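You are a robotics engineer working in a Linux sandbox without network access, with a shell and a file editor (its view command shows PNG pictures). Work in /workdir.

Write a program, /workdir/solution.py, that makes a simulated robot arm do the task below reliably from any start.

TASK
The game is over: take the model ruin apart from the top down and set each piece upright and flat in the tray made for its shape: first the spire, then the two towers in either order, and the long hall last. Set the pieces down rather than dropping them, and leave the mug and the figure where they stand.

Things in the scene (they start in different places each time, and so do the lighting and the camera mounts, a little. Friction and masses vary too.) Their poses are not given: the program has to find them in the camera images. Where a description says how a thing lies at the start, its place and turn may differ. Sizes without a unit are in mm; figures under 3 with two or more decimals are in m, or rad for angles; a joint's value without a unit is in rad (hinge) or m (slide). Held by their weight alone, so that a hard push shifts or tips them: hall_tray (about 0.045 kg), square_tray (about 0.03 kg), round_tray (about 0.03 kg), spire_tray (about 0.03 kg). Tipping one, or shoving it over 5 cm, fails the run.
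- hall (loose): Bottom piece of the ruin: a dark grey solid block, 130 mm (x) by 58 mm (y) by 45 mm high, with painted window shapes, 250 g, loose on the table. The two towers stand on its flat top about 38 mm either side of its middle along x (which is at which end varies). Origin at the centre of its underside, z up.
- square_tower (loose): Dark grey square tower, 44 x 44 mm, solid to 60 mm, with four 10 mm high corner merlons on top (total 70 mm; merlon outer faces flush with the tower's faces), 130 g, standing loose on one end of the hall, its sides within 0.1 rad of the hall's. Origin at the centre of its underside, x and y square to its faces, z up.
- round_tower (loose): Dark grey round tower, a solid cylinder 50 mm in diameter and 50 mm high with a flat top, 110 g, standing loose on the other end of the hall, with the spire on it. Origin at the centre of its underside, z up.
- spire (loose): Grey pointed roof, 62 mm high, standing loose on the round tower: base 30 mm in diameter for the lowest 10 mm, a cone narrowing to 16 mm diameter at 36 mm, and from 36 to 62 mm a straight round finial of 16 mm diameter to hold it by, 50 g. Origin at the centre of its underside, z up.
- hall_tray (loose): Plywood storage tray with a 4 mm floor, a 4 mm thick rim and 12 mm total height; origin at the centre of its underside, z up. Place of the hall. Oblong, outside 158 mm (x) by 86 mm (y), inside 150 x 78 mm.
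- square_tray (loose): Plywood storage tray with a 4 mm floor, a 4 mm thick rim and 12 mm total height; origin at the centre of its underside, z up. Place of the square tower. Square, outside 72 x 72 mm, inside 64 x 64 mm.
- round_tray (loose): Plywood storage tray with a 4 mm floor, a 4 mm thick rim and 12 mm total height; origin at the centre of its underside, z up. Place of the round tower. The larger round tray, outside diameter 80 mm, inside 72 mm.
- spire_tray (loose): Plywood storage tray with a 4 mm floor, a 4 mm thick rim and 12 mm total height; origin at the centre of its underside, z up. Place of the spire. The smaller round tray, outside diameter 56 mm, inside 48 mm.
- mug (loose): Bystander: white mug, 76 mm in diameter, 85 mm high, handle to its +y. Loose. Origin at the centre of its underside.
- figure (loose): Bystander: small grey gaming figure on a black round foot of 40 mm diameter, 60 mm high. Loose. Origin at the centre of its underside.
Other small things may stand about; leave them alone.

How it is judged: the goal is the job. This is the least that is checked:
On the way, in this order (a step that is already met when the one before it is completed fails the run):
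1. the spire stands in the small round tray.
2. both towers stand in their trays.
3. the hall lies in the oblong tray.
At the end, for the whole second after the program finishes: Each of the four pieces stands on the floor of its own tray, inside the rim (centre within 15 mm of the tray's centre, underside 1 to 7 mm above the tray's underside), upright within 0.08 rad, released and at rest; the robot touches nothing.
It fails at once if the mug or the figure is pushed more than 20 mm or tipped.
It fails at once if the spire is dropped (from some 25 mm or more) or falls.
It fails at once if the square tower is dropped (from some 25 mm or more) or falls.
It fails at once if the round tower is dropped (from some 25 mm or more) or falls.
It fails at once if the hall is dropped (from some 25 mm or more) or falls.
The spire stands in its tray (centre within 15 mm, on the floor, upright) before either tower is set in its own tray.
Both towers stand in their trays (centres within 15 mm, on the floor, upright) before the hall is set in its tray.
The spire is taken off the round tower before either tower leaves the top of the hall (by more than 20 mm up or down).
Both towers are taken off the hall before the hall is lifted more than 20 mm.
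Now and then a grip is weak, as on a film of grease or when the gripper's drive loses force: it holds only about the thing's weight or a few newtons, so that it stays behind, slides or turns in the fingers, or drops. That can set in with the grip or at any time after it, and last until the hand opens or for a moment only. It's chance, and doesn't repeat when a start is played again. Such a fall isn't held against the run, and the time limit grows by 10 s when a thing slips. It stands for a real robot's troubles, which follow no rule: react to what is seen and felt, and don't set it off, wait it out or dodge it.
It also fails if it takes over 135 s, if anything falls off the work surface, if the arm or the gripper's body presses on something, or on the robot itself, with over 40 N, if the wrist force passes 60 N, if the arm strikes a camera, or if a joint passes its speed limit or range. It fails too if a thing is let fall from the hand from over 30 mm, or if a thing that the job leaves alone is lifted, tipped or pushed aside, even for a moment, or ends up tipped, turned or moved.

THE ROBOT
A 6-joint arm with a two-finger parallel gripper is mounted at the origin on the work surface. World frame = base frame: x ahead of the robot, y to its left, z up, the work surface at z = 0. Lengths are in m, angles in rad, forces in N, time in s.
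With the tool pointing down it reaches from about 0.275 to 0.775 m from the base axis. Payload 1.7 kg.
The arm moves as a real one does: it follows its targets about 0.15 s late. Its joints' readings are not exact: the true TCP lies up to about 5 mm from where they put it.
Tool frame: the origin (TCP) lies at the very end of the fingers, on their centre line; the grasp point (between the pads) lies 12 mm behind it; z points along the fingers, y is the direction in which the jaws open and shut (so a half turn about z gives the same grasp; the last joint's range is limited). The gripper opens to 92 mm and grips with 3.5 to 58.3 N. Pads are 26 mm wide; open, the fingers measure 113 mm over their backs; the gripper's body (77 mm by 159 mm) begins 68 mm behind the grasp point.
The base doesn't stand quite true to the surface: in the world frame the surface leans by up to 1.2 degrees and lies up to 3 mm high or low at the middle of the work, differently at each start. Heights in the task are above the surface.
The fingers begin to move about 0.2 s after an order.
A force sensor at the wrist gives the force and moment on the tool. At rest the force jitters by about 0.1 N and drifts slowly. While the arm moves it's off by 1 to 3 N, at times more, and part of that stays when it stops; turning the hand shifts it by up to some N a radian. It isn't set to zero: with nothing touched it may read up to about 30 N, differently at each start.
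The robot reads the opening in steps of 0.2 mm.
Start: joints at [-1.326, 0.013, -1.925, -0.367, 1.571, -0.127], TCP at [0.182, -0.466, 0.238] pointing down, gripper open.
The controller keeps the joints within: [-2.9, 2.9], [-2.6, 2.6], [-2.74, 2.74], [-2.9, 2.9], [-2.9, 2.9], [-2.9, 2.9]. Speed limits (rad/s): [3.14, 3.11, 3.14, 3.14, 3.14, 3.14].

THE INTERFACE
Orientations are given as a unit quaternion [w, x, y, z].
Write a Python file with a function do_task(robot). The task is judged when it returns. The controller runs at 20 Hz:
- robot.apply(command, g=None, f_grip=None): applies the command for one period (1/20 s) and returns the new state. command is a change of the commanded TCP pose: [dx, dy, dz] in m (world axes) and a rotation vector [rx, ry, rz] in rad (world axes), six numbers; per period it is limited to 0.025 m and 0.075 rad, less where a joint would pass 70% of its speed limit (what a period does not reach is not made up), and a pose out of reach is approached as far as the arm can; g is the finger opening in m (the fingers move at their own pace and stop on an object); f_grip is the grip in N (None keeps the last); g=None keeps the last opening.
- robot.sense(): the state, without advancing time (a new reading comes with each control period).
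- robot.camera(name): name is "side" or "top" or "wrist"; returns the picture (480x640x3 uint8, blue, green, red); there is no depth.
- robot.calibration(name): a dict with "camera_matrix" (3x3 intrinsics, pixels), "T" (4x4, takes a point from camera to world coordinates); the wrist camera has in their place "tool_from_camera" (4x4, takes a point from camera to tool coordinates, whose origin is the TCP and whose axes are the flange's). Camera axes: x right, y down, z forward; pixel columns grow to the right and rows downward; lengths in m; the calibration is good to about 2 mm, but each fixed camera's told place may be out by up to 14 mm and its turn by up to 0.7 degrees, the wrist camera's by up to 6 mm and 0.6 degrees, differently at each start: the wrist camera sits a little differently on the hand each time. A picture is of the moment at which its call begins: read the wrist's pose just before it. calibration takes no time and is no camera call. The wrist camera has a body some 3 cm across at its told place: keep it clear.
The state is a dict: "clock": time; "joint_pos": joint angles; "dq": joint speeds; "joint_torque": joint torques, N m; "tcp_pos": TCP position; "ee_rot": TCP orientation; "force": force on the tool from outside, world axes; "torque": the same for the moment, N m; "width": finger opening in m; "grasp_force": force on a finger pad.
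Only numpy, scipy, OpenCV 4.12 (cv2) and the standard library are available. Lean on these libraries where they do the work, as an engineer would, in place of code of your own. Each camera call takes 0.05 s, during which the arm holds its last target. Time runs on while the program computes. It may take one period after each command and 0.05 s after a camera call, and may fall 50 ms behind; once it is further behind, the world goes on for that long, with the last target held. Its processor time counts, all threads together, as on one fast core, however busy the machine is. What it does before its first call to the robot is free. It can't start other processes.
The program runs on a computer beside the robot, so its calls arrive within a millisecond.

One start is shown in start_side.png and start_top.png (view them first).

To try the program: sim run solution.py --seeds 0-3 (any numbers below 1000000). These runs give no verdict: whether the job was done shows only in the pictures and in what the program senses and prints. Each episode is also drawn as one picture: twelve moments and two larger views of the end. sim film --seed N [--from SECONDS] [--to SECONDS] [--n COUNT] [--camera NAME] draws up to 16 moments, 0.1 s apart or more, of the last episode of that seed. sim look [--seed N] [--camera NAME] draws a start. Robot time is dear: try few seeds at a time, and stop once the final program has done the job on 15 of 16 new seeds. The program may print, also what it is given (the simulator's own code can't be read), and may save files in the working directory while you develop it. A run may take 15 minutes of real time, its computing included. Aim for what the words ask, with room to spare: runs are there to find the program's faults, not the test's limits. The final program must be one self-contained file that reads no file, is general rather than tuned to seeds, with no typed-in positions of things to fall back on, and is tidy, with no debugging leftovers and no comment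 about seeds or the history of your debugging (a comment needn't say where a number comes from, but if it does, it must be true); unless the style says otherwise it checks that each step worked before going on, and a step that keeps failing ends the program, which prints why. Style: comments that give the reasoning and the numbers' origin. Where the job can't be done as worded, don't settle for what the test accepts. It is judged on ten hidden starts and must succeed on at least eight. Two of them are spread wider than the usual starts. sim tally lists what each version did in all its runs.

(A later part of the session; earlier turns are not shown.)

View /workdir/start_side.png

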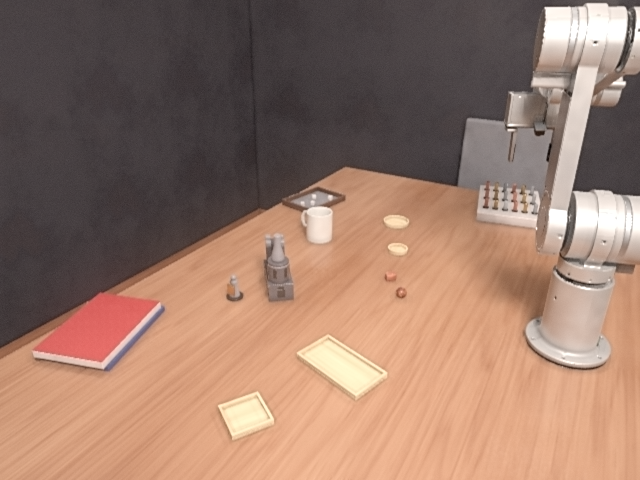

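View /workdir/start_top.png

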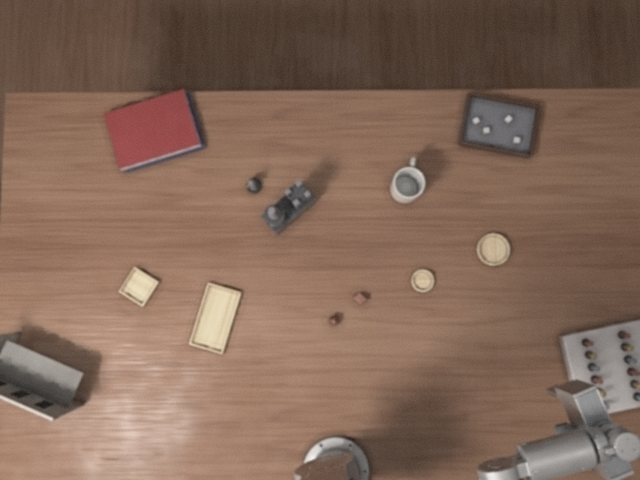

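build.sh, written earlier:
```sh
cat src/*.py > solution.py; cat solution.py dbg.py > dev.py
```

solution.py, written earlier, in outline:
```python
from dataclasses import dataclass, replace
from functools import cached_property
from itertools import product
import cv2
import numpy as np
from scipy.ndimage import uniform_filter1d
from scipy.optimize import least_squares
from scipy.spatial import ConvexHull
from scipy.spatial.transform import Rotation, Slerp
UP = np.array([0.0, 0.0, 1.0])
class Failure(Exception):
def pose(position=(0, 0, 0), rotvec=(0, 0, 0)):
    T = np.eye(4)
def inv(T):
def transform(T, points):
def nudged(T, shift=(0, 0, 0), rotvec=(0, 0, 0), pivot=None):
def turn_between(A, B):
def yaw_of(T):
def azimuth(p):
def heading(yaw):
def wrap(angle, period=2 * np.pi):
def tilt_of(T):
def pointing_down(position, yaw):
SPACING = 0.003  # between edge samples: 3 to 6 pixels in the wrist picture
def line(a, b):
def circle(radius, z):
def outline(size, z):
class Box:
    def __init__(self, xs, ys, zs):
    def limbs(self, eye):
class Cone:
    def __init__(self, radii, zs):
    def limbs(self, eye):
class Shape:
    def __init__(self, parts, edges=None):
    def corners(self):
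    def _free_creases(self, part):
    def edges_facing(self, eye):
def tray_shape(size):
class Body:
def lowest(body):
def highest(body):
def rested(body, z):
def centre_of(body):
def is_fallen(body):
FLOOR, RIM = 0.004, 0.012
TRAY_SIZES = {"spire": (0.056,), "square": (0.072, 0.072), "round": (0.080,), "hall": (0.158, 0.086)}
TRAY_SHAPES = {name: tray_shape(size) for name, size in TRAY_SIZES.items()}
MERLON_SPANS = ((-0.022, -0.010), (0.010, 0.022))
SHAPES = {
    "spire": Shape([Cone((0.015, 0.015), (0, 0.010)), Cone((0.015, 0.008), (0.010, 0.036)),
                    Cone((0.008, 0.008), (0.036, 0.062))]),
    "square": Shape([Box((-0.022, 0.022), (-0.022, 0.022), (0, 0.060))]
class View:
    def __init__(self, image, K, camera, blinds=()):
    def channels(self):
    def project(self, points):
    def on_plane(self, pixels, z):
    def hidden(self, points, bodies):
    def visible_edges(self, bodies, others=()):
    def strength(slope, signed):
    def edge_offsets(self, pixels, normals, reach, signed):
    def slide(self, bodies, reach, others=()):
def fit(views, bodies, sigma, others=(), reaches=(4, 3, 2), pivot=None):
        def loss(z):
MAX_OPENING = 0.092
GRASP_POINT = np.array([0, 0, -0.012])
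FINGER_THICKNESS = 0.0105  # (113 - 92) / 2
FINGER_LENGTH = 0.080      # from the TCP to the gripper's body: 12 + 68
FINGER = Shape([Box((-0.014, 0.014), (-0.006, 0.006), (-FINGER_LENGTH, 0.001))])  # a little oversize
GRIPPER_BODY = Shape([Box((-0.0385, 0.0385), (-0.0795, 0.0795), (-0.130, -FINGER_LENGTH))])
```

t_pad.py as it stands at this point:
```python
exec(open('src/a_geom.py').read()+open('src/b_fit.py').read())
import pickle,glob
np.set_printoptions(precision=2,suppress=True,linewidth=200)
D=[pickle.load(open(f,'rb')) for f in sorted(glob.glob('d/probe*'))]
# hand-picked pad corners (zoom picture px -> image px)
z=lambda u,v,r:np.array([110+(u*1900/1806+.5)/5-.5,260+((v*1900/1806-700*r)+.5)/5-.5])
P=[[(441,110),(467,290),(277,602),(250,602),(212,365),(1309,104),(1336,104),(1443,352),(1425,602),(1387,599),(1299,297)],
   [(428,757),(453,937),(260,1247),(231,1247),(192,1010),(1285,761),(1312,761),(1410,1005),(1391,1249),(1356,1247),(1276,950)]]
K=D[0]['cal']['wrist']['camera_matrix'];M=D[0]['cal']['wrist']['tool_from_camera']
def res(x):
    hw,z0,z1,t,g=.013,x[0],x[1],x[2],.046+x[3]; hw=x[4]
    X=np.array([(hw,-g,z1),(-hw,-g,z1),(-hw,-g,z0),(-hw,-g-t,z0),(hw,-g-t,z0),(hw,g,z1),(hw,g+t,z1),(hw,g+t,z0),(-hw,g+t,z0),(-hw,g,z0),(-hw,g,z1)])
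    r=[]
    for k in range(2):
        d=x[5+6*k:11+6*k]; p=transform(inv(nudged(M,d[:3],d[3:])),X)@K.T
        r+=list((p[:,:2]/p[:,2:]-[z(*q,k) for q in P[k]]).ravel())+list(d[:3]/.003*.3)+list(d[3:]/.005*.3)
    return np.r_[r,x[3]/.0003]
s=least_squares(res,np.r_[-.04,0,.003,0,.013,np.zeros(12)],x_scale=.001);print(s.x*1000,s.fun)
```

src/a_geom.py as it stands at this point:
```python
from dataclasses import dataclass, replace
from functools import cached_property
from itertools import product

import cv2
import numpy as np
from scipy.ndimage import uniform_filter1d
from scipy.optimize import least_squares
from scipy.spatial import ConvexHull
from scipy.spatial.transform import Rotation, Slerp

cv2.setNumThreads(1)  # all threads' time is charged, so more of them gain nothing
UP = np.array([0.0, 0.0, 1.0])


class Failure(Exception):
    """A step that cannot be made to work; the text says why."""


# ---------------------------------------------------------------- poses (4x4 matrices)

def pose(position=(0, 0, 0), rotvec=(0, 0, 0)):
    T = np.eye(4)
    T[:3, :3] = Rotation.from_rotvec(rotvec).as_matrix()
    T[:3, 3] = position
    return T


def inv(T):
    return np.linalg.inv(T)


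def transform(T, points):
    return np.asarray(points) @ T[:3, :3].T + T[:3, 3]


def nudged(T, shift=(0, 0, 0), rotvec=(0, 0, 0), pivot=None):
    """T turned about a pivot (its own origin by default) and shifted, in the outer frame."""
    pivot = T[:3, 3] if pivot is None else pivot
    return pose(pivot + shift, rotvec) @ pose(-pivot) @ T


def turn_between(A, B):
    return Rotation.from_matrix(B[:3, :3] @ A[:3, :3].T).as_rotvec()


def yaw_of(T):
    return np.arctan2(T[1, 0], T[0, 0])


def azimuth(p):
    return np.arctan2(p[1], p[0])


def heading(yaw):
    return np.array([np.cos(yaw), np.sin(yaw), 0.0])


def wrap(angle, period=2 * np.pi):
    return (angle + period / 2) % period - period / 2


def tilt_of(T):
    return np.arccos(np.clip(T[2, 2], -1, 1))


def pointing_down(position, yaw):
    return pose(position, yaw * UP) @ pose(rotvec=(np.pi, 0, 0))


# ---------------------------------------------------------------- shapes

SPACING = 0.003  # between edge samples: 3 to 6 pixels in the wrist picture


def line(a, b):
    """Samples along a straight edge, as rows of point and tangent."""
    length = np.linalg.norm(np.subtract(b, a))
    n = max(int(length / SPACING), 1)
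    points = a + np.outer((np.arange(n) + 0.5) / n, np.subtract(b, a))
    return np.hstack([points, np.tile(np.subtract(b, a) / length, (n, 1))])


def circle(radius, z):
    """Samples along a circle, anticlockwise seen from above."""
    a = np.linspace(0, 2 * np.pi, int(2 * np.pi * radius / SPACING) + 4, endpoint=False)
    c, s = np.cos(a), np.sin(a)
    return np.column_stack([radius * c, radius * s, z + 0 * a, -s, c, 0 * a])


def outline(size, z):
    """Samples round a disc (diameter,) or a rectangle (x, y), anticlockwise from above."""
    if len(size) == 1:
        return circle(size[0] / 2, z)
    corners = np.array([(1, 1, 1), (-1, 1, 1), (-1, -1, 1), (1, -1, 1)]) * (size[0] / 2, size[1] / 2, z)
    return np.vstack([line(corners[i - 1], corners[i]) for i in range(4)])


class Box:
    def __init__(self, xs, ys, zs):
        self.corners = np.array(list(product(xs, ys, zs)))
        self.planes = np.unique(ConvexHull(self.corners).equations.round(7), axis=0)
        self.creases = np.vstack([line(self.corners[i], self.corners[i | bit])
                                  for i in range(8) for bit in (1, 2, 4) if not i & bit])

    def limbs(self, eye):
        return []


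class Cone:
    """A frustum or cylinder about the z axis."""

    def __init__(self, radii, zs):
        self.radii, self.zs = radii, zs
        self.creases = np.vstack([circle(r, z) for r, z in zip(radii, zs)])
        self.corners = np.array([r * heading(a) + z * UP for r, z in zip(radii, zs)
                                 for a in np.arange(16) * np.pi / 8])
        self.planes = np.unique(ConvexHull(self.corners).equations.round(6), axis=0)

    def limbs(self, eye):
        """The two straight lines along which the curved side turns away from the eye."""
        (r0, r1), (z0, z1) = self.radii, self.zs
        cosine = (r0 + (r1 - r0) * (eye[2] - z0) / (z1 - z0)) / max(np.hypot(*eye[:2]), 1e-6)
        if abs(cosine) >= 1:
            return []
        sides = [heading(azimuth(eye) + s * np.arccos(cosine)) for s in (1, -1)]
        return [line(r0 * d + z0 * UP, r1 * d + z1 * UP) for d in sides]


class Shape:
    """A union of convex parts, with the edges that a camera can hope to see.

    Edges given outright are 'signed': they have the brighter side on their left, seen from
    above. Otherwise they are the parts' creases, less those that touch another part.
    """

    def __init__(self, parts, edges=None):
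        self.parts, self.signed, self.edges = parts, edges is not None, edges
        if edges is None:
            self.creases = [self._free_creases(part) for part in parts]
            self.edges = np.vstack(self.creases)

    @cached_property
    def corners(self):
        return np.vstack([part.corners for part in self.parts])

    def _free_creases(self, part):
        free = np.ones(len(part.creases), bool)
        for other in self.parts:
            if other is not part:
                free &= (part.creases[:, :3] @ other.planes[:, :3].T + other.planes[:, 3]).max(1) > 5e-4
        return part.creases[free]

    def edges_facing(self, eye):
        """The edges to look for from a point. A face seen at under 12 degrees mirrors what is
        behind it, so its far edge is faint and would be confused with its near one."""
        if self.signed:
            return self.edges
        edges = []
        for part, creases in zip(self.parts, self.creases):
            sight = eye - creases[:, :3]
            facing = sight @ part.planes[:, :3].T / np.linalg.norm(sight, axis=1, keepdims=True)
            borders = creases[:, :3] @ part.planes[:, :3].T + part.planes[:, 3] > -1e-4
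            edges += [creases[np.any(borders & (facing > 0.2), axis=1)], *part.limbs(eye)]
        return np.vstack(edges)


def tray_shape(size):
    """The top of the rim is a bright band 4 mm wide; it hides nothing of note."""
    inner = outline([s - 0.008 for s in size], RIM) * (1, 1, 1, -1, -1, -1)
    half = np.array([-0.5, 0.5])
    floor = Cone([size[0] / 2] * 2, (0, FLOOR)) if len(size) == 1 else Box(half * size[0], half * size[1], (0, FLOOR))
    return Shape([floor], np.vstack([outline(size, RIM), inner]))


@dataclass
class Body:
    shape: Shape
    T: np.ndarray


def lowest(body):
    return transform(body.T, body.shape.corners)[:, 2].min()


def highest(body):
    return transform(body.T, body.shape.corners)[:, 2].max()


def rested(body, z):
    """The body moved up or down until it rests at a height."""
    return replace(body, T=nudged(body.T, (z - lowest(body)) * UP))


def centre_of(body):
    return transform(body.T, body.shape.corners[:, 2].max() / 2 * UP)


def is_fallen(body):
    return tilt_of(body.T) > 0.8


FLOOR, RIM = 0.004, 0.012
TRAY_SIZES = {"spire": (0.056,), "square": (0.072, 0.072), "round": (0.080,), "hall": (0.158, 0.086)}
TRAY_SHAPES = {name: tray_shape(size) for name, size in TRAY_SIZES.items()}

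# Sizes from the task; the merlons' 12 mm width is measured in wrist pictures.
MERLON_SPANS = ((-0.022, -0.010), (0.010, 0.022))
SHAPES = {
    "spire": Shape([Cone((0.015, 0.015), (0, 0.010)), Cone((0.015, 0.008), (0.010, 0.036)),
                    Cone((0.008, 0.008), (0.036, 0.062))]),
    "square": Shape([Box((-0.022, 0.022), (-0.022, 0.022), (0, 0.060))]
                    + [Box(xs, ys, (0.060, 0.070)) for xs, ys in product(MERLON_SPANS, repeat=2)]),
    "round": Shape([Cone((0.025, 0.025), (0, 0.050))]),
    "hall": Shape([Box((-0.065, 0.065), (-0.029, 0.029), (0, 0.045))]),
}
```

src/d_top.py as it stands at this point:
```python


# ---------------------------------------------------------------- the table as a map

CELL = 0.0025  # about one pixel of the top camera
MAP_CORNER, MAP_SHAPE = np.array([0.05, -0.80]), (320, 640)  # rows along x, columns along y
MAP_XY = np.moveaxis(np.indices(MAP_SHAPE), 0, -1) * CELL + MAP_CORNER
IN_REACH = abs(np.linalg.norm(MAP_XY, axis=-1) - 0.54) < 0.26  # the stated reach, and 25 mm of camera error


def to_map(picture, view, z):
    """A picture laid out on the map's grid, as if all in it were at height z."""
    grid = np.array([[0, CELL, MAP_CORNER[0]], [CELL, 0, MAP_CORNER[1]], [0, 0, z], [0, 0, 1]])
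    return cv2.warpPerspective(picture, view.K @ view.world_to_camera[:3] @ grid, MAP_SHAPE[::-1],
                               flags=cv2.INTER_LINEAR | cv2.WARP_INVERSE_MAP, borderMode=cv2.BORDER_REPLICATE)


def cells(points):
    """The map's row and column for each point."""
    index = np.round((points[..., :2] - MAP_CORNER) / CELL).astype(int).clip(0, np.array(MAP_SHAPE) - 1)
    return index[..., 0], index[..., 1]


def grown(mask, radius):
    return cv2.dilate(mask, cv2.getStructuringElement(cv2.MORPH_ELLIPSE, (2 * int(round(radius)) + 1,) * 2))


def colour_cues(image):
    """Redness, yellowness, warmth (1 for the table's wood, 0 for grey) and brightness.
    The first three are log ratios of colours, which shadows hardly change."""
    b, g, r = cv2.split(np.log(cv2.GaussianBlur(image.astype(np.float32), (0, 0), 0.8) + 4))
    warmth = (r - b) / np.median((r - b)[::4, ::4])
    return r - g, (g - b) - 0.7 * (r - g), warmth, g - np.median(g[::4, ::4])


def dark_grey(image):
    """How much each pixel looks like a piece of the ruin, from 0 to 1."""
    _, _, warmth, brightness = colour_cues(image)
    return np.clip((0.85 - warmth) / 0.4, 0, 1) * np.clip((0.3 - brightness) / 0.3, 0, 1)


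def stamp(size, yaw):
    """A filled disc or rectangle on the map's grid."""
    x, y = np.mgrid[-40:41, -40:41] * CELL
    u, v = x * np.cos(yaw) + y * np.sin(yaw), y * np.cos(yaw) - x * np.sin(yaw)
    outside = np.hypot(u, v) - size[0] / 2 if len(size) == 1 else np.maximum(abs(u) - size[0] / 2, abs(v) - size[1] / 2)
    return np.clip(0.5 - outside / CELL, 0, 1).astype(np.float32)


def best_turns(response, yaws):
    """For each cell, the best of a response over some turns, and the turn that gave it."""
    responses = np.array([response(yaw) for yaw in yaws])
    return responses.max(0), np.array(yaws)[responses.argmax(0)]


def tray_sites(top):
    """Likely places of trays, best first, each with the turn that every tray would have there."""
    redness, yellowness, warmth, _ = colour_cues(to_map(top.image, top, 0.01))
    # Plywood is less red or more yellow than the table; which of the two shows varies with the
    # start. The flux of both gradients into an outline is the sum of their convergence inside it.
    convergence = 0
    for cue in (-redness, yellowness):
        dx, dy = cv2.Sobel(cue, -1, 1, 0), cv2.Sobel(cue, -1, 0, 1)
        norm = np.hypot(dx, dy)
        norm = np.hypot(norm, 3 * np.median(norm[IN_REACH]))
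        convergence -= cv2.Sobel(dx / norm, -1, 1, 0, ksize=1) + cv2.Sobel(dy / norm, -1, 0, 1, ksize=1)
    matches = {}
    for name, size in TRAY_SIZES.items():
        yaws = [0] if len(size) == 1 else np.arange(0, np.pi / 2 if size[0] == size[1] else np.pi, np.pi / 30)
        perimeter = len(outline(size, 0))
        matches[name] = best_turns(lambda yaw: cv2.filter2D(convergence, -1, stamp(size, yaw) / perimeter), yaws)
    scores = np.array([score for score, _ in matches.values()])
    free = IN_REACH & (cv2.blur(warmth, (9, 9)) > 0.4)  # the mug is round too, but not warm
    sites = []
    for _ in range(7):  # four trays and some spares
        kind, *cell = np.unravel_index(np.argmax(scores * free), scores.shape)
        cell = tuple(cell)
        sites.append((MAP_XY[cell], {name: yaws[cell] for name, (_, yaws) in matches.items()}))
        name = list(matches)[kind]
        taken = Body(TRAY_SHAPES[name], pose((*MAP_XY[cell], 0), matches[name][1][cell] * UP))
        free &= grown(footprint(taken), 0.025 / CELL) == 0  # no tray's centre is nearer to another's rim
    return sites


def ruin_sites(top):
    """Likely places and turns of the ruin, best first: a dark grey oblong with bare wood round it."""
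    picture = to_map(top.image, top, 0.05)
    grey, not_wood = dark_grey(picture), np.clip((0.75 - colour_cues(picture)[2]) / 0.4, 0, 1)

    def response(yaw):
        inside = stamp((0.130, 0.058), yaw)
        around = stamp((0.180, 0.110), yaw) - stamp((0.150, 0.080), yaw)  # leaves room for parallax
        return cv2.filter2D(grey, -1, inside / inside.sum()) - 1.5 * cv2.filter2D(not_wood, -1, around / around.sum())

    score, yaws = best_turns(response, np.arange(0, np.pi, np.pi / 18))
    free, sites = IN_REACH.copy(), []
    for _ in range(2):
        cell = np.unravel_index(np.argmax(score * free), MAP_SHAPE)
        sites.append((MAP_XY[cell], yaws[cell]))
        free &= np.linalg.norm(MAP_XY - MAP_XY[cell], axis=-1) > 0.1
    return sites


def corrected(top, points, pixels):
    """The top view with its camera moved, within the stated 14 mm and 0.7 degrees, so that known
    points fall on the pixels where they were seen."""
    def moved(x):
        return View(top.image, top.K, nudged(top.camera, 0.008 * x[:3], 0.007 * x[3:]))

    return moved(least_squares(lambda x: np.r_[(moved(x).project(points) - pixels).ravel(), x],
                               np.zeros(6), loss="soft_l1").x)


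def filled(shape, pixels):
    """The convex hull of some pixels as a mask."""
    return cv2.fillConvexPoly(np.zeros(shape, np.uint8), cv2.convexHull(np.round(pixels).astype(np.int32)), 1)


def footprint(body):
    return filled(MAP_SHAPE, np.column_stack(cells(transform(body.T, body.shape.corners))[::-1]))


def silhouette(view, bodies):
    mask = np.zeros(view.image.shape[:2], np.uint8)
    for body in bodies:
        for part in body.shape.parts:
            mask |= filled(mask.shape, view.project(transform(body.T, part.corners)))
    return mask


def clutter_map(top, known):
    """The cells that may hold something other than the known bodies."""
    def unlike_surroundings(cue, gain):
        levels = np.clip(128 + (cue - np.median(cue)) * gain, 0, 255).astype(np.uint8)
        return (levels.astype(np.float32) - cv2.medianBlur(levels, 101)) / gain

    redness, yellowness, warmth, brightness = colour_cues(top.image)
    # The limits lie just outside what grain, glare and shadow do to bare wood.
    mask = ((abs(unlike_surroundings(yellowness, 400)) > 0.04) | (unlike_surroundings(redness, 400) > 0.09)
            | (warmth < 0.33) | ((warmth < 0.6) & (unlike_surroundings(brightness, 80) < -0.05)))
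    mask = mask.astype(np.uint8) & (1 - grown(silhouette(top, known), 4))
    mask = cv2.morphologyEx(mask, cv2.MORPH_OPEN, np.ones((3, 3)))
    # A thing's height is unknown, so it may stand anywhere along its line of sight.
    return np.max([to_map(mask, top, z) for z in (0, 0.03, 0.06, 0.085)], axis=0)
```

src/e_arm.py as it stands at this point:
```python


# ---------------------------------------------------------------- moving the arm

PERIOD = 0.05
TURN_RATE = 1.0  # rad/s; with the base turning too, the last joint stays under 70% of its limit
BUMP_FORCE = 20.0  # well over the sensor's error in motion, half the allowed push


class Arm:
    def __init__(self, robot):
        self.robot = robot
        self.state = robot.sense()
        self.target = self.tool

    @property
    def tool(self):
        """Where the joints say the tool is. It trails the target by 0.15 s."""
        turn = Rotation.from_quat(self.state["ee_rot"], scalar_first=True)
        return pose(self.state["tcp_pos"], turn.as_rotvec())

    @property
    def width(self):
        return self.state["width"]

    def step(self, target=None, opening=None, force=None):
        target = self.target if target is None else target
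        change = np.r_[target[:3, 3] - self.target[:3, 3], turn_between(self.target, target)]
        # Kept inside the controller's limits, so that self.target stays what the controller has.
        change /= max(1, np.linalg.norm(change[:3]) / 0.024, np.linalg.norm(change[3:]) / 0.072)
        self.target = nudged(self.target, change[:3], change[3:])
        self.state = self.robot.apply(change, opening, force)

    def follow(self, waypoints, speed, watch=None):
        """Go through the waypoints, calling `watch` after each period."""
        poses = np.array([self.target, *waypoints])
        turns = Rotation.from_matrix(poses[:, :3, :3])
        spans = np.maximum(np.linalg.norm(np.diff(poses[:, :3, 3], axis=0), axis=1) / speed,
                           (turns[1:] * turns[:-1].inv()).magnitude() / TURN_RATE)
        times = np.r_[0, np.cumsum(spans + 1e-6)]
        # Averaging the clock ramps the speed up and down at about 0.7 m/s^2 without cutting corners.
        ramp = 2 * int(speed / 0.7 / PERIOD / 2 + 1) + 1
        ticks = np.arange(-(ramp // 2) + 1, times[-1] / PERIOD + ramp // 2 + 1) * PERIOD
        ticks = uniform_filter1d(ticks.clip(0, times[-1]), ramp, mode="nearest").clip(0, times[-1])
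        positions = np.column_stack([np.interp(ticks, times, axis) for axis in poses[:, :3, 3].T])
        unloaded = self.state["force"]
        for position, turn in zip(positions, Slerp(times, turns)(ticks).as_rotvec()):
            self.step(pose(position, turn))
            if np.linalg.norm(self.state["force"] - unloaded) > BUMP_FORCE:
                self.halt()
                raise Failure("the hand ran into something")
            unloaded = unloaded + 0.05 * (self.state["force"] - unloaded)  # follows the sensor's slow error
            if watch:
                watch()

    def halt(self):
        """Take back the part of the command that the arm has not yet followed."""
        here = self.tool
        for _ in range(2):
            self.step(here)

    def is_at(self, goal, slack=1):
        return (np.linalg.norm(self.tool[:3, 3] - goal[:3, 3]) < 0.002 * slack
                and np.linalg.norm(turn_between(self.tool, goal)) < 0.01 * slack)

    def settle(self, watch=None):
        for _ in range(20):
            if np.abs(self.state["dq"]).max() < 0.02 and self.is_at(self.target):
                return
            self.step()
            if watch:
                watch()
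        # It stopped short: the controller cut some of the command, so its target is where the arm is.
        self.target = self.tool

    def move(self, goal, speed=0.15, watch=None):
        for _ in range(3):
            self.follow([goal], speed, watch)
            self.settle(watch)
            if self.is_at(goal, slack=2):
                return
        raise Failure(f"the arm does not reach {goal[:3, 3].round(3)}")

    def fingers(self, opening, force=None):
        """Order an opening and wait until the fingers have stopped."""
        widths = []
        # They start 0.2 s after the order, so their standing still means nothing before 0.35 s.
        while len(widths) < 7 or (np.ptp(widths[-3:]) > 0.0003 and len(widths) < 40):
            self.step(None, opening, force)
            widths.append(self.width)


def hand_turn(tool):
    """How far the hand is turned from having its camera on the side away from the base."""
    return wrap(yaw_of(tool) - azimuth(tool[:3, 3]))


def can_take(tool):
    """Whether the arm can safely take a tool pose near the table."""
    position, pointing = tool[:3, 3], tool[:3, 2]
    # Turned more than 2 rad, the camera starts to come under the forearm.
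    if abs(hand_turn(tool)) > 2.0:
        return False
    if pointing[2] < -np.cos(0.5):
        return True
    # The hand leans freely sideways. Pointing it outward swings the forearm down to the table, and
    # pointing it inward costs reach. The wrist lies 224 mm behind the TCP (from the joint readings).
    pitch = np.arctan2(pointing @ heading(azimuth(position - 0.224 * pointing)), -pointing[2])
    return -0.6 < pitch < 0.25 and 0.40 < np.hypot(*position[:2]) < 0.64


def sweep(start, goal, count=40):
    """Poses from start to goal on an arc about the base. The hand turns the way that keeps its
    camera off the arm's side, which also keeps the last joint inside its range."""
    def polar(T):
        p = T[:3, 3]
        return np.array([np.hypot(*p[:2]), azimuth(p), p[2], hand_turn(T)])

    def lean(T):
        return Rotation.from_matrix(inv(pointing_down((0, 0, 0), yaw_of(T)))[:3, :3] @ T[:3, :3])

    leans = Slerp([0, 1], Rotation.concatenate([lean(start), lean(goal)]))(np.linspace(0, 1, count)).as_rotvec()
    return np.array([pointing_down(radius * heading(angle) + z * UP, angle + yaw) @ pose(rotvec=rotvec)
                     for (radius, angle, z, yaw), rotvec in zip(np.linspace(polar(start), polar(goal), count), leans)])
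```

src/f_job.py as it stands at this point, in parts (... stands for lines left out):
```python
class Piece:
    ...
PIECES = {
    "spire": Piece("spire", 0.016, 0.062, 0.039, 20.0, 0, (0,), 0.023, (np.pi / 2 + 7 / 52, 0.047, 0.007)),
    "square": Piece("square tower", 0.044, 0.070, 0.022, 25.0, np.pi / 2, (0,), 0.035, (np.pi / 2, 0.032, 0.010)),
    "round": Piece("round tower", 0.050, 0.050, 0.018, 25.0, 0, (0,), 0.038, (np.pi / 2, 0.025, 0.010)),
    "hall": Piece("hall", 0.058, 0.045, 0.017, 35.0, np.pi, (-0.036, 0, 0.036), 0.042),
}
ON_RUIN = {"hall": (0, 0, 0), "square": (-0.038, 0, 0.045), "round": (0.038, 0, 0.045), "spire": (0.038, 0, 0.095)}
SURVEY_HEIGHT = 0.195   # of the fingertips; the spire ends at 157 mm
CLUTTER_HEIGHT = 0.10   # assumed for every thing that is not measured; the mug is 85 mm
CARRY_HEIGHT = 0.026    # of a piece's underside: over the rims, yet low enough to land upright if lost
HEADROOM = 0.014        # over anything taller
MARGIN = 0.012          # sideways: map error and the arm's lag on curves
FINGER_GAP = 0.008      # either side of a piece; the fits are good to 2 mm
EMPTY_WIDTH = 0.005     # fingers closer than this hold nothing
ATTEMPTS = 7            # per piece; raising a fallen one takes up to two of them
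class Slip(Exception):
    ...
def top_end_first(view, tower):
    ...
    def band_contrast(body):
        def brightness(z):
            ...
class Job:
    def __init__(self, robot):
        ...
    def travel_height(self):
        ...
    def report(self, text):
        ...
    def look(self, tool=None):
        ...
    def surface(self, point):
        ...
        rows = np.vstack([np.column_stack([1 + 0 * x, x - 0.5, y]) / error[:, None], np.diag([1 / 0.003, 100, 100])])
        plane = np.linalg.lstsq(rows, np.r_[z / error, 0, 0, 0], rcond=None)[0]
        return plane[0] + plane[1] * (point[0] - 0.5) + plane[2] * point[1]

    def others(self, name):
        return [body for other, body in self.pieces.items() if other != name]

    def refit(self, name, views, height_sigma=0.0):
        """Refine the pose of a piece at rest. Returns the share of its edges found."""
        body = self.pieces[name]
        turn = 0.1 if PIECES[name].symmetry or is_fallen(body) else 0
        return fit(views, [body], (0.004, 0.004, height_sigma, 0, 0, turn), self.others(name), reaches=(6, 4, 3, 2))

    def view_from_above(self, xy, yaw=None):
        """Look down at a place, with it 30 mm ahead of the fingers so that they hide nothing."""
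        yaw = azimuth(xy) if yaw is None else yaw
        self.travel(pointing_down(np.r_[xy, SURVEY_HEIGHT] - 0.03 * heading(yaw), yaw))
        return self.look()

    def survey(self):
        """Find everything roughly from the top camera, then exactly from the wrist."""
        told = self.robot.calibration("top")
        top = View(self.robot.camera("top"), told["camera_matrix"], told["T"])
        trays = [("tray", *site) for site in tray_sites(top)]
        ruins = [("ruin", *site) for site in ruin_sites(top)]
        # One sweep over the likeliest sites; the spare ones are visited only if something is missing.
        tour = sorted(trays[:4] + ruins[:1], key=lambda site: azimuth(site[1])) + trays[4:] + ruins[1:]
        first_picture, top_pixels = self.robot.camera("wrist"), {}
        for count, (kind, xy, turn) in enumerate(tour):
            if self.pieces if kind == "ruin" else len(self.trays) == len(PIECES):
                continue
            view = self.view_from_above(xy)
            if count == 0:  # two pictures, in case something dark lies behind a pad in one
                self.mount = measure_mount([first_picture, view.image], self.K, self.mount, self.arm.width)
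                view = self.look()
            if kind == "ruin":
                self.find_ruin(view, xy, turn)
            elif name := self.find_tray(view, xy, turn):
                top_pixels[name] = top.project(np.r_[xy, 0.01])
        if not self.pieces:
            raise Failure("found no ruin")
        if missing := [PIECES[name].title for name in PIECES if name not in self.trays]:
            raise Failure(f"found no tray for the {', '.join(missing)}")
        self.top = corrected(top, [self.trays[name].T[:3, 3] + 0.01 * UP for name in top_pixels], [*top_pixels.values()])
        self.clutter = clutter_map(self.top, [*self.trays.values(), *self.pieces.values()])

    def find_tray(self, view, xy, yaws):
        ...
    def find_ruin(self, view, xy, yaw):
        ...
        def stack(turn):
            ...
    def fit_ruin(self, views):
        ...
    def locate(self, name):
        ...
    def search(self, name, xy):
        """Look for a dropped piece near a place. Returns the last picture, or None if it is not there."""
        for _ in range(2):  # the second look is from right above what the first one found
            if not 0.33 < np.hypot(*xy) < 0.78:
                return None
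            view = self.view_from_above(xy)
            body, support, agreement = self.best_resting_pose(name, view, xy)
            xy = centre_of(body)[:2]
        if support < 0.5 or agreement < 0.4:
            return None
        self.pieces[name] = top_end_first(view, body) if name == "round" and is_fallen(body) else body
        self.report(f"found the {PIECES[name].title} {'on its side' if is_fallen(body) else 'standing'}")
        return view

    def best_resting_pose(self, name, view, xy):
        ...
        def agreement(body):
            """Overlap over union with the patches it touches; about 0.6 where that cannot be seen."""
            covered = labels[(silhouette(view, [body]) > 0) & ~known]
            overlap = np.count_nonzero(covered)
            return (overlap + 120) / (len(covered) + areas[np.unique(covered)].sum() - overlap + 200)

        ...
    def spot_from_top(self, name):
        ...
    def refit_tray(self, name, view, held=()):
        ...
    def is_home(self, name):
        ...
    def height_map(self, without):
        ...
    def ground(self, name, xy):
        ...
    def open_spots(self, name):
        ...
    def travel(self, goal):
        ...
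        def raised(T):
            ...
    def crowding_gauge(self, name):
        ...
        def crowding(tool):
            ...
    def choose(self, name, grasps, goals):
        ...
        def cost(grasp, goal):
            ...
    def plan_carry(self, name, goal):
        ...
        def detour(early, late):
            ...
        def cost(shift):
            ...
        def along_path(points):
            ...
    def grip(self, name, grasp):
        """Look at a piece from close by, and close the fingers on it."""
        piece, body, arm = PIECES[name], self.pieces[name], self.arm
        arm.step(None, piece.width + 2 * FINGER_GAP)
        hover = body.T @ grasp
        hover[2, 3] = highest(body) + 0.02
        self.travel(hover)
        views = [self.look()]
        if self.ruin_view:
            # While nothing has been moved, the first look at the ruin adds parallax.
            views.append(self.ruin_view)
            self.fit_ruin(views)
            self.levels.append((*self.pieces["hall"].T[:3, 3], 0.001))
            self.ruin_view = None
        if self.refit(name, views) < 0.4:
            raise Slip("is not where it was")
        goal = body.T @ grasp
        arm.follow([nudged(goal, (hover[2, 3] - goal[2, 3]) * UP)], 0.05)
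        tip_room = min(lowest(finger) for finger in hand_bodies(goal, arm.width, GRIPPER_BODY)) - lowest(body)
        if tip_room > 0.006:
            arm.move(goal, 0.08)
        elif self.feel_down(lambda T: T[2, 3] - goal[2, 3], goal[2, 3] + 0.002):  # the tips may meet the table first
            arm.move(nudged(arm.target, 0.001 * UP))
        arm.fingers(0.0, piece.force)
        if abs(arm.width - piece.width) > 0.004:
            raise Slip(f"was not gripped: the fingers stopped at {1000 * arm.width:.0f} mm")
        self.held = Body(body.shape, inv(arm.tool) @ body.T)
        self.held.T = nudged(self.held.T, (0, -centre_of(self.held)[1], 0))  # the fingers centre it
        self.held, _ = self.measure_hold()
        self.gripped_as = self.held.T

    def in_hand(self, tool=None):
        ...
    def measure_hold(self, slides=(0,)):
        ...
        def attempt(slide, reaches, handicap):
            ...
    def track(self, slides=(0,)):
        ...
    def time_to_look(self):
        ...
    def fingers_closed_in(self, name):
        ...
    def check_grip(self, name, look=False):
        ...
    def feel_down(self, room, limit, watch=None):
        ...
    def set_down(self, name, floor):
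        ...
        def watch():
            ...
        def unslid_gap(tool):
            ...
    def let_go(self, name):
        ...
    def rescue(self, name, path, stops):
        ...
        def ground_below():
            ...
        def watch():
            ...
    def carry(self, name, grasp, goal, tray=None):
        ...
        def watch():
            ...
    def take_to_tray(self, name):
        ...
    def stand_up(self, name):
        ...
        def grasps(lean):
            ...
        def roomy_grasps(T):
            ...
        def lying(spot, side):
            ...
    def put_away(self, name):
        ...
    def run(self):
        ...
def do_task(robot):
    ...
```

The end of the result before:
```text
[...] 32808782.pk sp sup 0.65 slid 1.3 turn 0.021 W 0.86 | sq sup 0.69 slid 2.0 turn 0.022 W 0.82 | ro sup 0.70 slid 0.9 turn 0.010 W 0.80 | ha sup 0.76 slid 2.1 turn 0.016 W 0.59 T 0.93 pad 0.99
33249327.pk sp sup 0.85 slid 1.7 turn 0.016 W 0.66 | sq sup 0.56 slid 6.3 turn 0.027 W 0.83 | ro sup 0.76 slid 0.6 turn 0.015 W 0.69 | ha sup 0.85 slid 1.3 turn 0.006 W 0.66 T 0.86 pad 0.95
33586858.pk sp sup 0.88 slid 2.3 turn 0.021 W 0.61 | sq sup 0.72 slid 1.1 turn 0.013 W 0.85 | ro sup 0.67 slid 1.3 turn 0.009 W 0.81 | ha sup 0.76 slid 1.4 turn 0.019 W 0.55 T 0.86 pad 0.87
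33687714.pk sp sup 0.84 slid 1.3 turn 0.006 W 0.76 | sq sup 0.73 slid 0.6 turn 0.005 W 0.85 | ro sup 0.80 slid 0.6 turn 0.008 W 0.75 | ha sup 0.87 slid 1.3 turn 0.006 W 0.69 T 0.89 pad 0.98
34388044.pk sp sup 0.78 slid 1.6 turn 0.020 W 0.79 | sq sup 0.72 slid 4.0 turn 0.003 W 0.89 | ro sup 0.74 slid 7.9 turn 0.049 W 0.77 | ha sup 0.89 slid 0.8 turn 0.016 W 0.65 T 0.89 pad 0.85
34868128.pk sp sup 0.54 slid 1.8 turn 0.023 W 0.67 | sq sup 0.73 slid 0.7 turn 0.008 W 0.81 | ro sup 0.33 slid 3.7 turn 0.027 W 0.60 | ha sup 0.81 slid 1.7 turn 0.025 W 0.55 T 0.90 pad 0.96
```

```bash
cd /workdir; mv d/run* old; sed 's/<133/<14/' dev.py > short.py; sim run short.py --seeds 205 | grep -v '^      '; python3 show.py d/run* 0 14 9 f
```

View /workdir/m.png

View /workdir/pics/film_28_205.png

```text
seed 205: ran (15.42 s, 1.02 s of it while the program computed)
  peaks (forces smoothed over 0.04 s; joint_speed as a share of its limit): {'wrist_N': 2.65, 'joint_speed': 0.24}
  printed:
    Traceback (most recent call last):
    AssertionError: dev time
    
    log d/run_35326552.pk
seed 205 drawn, picture: /workdir/pics/film_29_205.png
1 run
2.88 0.92 [('pad', array([ 3.9, -1.8, -4.3]))] [0.  0.  0.6]
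2.88 1.00 [('Tround', array([ 528.8, -452.9,   -0.4]))] [0. 0. 0.]
4.78 0.91 [('Tsquare', array([ 508.3, -263.2,    1.7]))] [0.  0.  8.6]
6.68 1.00 [('Tspire', array([596.2, -67.5,  -1.8]))] [0. 0. 0.]
8.63 1.00 [('Thall', array([519.1, 156.7,   2.7]))] [  0.    0.  124.1]
10.48 0.72 [('hall', array([485.3, 359.9,   1.6]))] [ 0.  0. 20.]
10.48 0.93 [('hall', array([485.1, 360.5,   1.6]))] [ 0.   0.  19.5]
10.48 0.93 [('square', array([449.5, 346.8,  46.6]))] [ 0.   0.  18.8]
10.48 0.46 [('round', array([521.1, 373.4,  46.6]))] [ 0.  0. 20.]
10.48 0.45 [('spire', array([524.1, 372.2,  96.6]))] [ 0.  0. 20.]
10.48 0.83 [('hall', array([485.1, 360.5,   1.8]))] [ 0.   0.  19.4]
10.48 0.96 [('hall', array([485.1, 360.5,   1.8]))] [ 0.   0.  19.4]
10.48 0.93 [('square', array([449.5, 346.8,  46.8]))] [ 0.   0.  18.7]
10.48 0.46 [('round', array([521.1, 373.4,  46.8]))] [ 0.   0.  19.9]
10.48 0.40 [('spire', array([524.1, 372.2,  96.8]))] [ 0.   0.  19.9]
12.69 0.76 [('hall', array([484.9, 360.5,   1.8]))] [ 0.   0.  19.4]
12.69 0.95 [('hall', array([484.8, 360.3,   1.8]))] [ 0.   0.  19.3]
12.69 0.92 [('square', array([449.5, 346.9,  46.8]))] [ 0.   0.  18.7]
12.69 0.82 [('round', array([519. , 372.8,  46.8]))] [ 0.   0.  19.9]
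12.69 0.42 [('spire', array([524.5, 372.5,  96.8]))] [ 0.   0.  19.9]
12.69 0.84 [('hall', array([484.8, 360.3,   1.7]))] [ 0.   0.  19.3]
12.69 0.95 [('hall', array([484.8, 360.3,   1.7]))] [ 0.   0.  19.2]
12.69 0.92 [('square', array([449.5, 346.9,  46.7]))] [ 0.   0.  18.7]
12.69 0.82 [('round', array([519. , 372.7,  46.7]))] [ 0.   0.  19.9]
12.69 0.42 [('spire', array([524.5, 372.6,  96.7]))] [ 0.   0.  19.9]
12.69 0.43 [('spire', array([524.6, 372.6,  96.7]))] [ 0.   0.  19.9]
```

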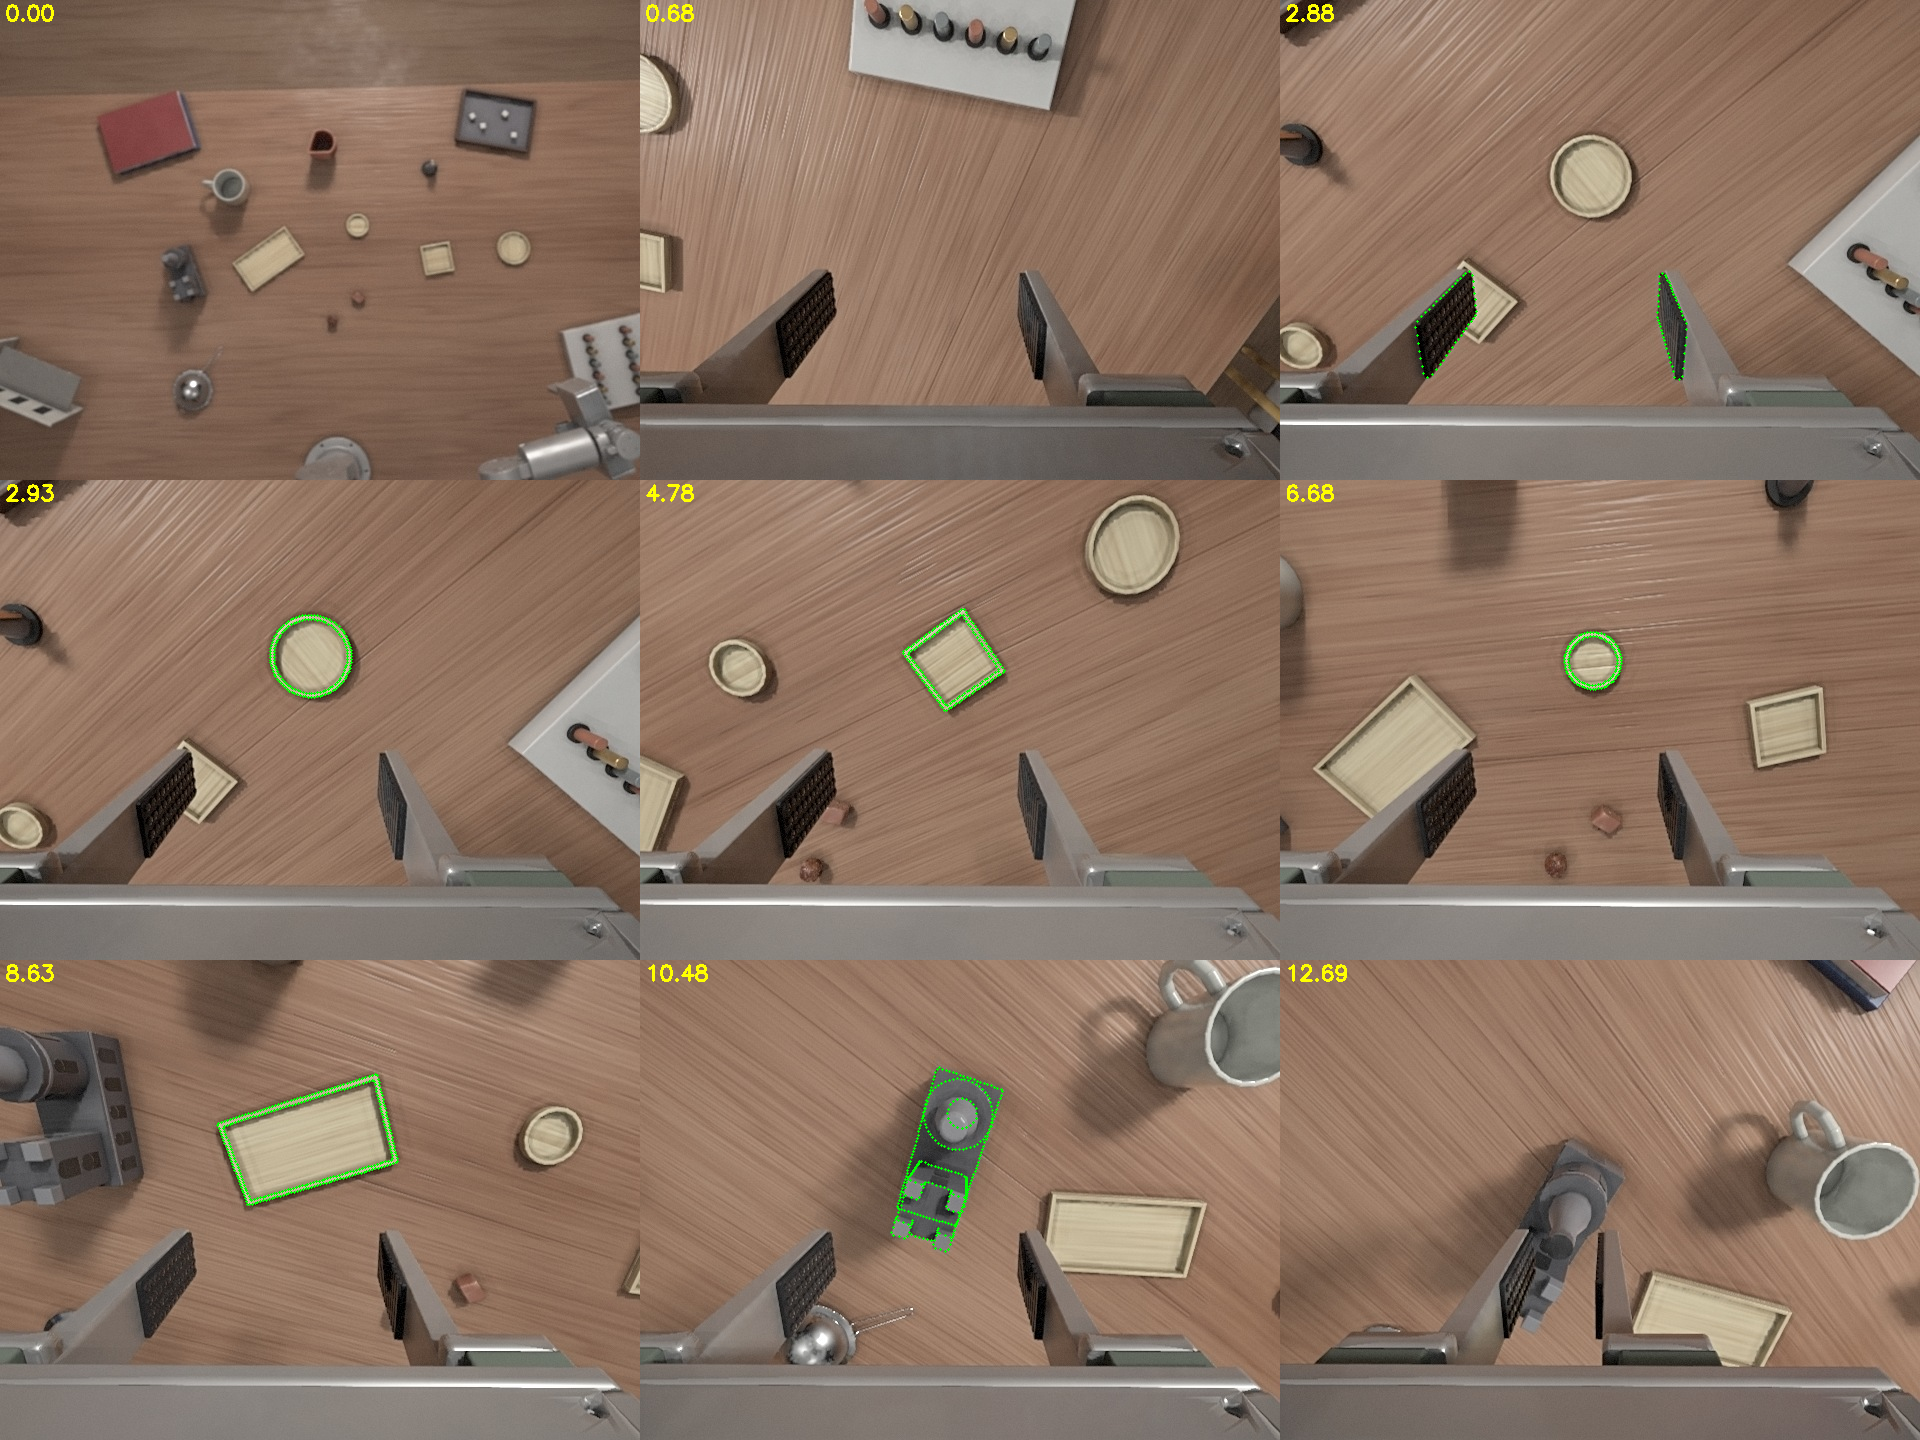

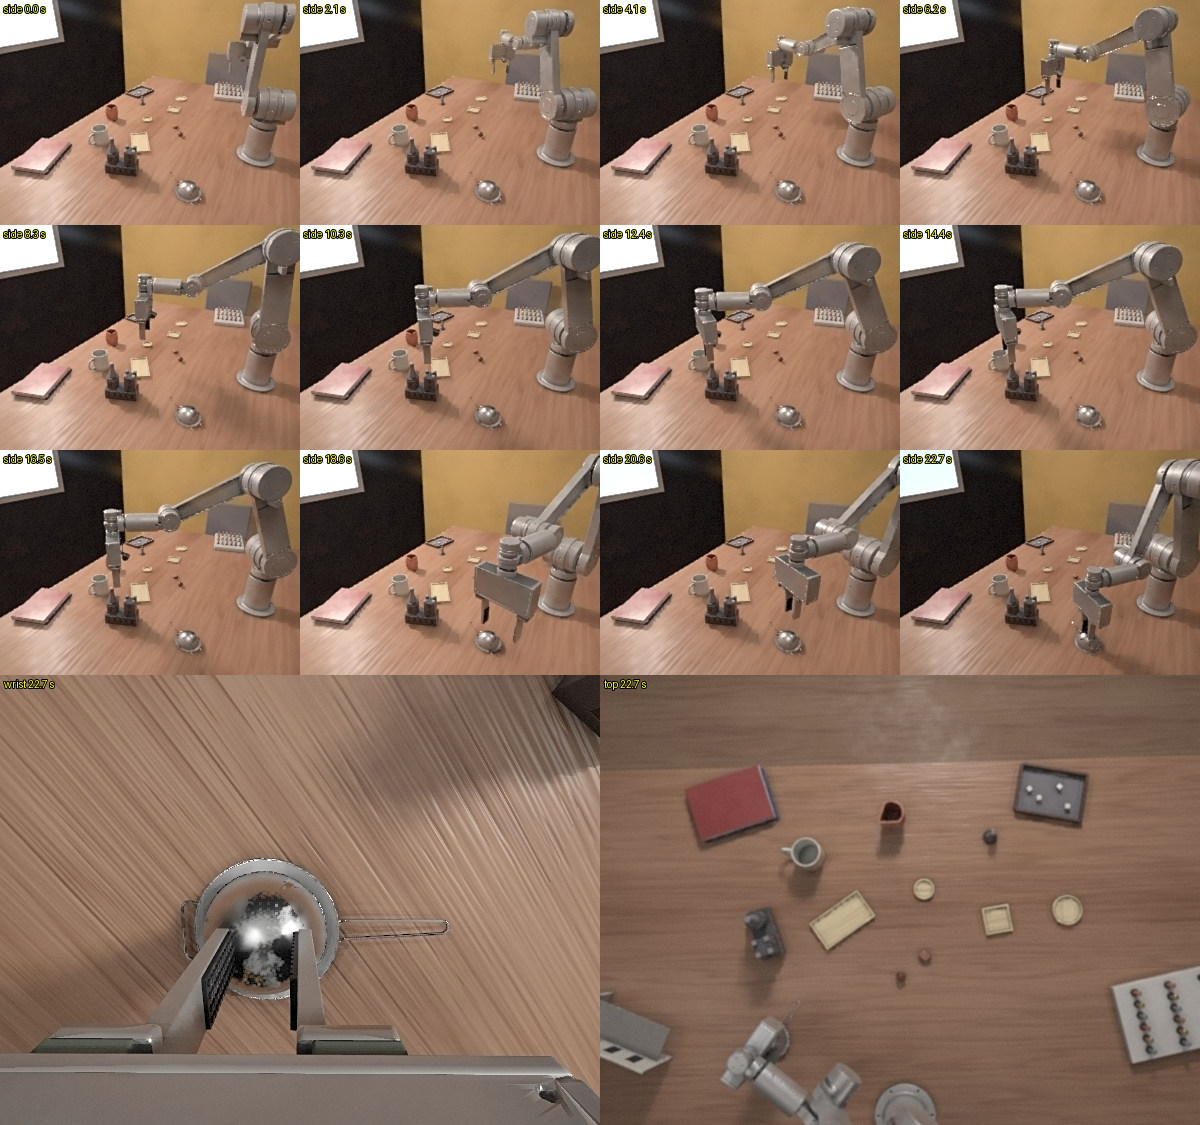

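```bash
cd /workdir; python3 - <<'E'
def edit(p):
    global s,path; path=p; s=open(p).read()
def save(): open(path,'w').write(s)
def between(a,b,new):
    global s
    i=s.index(a);j=s.index(b,i);s=s[:i]+new+s[j:]
def rep(a,b):
    global s
    assert a in s,a
    s=s.replace(a,b)
edit('src/a_geom.py')
rep('"""A frustum or cylinder about the z axis."""','"""A convex solid of revolution about the z axis, straight between rings of given radii."""')
between('        """The two straight lines','\n\nclass Shape','''        """The straight lines along which the curved side turns away from the eye."""
        lines = []
        for (r0, z0), (r1, z1) in pairwise(zip(self.radii, self.zs)):
            cosine = (r0 + (r1 - r0) * (eye[2] - z0) / (z1 - z0)) / max(np.hypot(*eye[:2]), 1e-6)
            if abs(cosine) < 1:
                sides = [heading(azimuth(eye) + sign * np.arccos(cosine)) for sign in (1, -1)]
                lines += [line(r0 * side + z0 * UP, r1 * side + z1 * UP) for side in sides]
        return lines
''')
between('    "spire": Shape(','    "square": Shape','''    "spire": Shape([Cone((0.015, 0.015, 0.008), (0, 0.010, 0.036)), Cone((0.008, 0.008), (0.036, 0.062))]),
''')
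rep("import product","import pairwise, product");save()
edit('src/d_top.py')
rep('''    # A thing's height is unknown''','''    # Shiny things mirror the wood in places, so outlines are closed and filled.
    outlines, _ = cv2.findContours(cv2.morphologyEx(mask, cv2.MORPH_CLOSE, np.ones((7, 7))),
                                   cv2.RETR_LIST, cv2.CHAIN_APPROX_SIMPLE)
    for contour in outlines:
        if cv2.contourArea(contour) < 3000:  # some 130 mm square: larger ones may enclose bare table
            cv2.drawContours(mask, [contour], 0, 1, cv2.FILLED)
    # A thing's height is unknown''');save()
edit('src/e_arm.py')
rep("BUMP_FORCE = 20.0  # well over the sensor's error in motion, half the allowed push","BUMP_FORCE = 15.0  # well over the sensor's error in motion, and a quarter of the wrist's limit");save()
edit('src/f_job.py')
between("    def refit(self","    def survey",'''    def refit(self, name, views, height_sigma=0.0):
        """Refine the pose of a piece at rest. Returns the share of its edges found."""
        body = self.pieces[name]
        sigma = (0.004, 0.004, height_sigma, 0, 0, 0.1 if PIECES[name].symmetry or is_fallen(body) else 0)

        def attempt(shift, reaches):
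            guess = replace(body, T=nudged(body.T, shift))
            return fit(views, [guess], sigma, self.others(name), reaches), guess.T

        results = [attempt((0, 0, 0), (6, 4, 3, 2))]
        if results[0][0] < 0.7:  # grey on grey, a fit can catch on a shadow: start again from all round
            results += [attempt(0.004 * heading(angle), (3, 3, 2)) for angle in np.arange(6) * np.pi / 3]
        support, body.T = max(results, key=lambda result: result[0])
        return support

    def view_from_above(self, xy, yaw=None, ahead=0.03):
        """Look down at a place, with it a little ahead of the fingers so that they hide nothing."""
        yaw = azimuth(xy) if yaw is None else yaw
        self.travel(pointing_down(np.r_[xy, SURVEY_HEIGHT] - ahead * heading(yaw), yaw))
        return self.look()

''')
rep('''            view = self.view_from_above(xy)
            if count''','''            if kind == "ruin":  # seen across the hall and aslant, the spire stands out against the table
                view = self.view_from_above(xy, azimuth(xy) + wrap(turn + np.pi / 2 - azimuth(xy), np.pi), 0.01)
            else:
                view = self.view_from_above(xy)
            if count''')
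rep('''            """Overlap over union with the patches it touches; about 0.6 where that cannot be seen."""
''','''            """Overlap over union with the patches it touches; about 0.6 where that cannot be seen."""
            if self.clutter[cells(centre_of(body))]:
                return -1.0  # it was there from the start, so it is something else
''')
rep("if self.refit(name, views) < 0.4:","if self.refit(name, views) < 0.45:")
save()
E
sh build.sh; cat > t_ruin.py <<'E'
from solution import *
import pickle,glob,time
np.set_printoptions(precision=1,suppress=True,linewidth=200)
for f in sorted(glob.glob('old/run*')+glob.glob('d/run*')):
    L=pickle.load(open(f,'rb'));K=L['cal']['wrist']['camera_matrix']
    G=[x for x in L['fits'] if len(x[2])==4];a=G[0];M=None
    pics=L['pics'];t2=G[-1][0]
    i2=[i for i,p in enumerate(pics) if p[0]=='wrist' and p[1]['clock']<=t2+1e-6][-1]
    def tool(s): return pose(s['tcp_pos'],Rotation.from_quat(s['ee_rot'],scalar_first=True).as_rotvec())
    M=inv(tool(pics[a[3][0]][1]))@a[4]
    V=[View(cv2.imdecode(pics[i][2],1),K,tool(pics[i][1])@M,hand_bodies(tool(pics[i][1]),pics[i][1]['width'],BODY_IN_SIGHT)) for i in (a[3][0],i2)]
    j=Job.__new__(Job);j.levels=[];t=time.time()
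    T=a[2][0][1];j.find_ruin(V[0],T[:2,3]+[.01,-.015],yaw_of(T)+.07)
    s1=[j.refit(n,V[:1]) for n in j.pieces];j.fit_ruin(V);s=[j.refit(n,V) for n in j.pieces]
    old=[x for x in L['fits'] if x[2][0][0]=='spire' and x[0]==t2][-1][2][0][1]
    P={n:transform(inv(j.pieces['hall'].T),b.T[:3,3])[:2]*1e3 for n,b in j.pieces.items()}
    print(f[-11:],np.array(s1)*100,np.array(s)*100,P['square'],P['round'],P['spire']-P['round'],(j.pieces['spire'].T-old)[:3,3]*1e3,'%.1f'%(time.time()-t))
E
python3 t_ruin.py
```

```text
35326552.pk [94.9 93.9 78.6 91.9] [89.3 93.5 78.7 72.6] [-37.5  -1. ] [36.6  0.4] [-3.2  0.1] [-8.7 -0.9  0. ] 0.9
29109628.pk [87.5 92.9 74.2 67.9] [90.1 90.5 78.4 72.2] [-39.7  -0.9] [39.5  1. ] [-0.5 -0.8] [-0.1  0.1 -0.8] 1.1
30272271.pk [85.5 77.4 85.7 67.8] [92.4 82.7 83.  59.6] [-42.   -1.9] [38.4 -1.3] [-1.2  0.4] [ 0.2 -0.6 -0.4] 1.5
30494103.pk [80.2 93.1 80.2 74.7] [89.4 93.1 79.6 74.1] [-36.7  -0.4] [36.3 -0.4] [ 1.4 -2. ] [ 0.1 -0.1  0. ] 0.9
30744155.pk [87.5 92.3 70.8 72.8] [85.5 90.2 79.9 72.2] [-37.5   0. ] [36.8 -2.7] [-1.4 -1. ] [1.9 0.8 0.5] 1.2
30968320.pk [98.7 98.6 74.1 73.1] [95.6 96.5 78.4 73.5] [-36.7  -0.2] [36.6  1.2] [ 3.1 -0.4] [ 0.1  0.  -0.1] 0.7
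32636683.pk [86.5 91.2 85.7 70.3] [87.3 92.4 85.8 76.3] [-38.2   2.4] [38.   1.4] [ 0.7 -2.3] [ 0.4 -0.   0.1] 1.1
32808782.pk [86.1 92.9 82.7 70.7] [87.6 93.5 80.9 73.1] [-35.5   2.1] [38.8  1.1] [2.2 2.3] [0.3 0.  0.2] 1.0
33249327.pk [84.3 93.1 77.8 65.3] [85.3 97.2 74.7 64.7] [-38.3  -1.4] [36.3 -0.9] [-0.6  0.1] [ 1.6 -1.2 -0.7] 1.3
33586858.pk [78.6 77.4 94.6 66. ] [77.3 87.6 85.4 70.3] [-40.6  -1.7] [39.4 -0.7] [-2.  -1.3] [1.8 0.7 0.7] 1.5
33687714.pk [95.5 92.9 88.9 71.4] [96.2 92.9 86.5 71. ] [-38.3  -0.9] [38.5 -0.4] [ 1.  -2.3] [ 0.   0.1 -0.2] 1.0
34388044.pk [92.6 95.8 79.  76.4] [94.3 97.2 91.3 74.8] [-36.6   0.1] [37.9  1. ] [ 2.1 -0.6] [ 0.   0.  -0.2] 0.5
34868128.pk [83.3 88.9 82.7 60.3] [84.  87.8 80.2 67.1] [-36.6   1.5] [36.   0.5] [-0.6  2. ] [ 0.6 -0.8  1.8] 0.9
```

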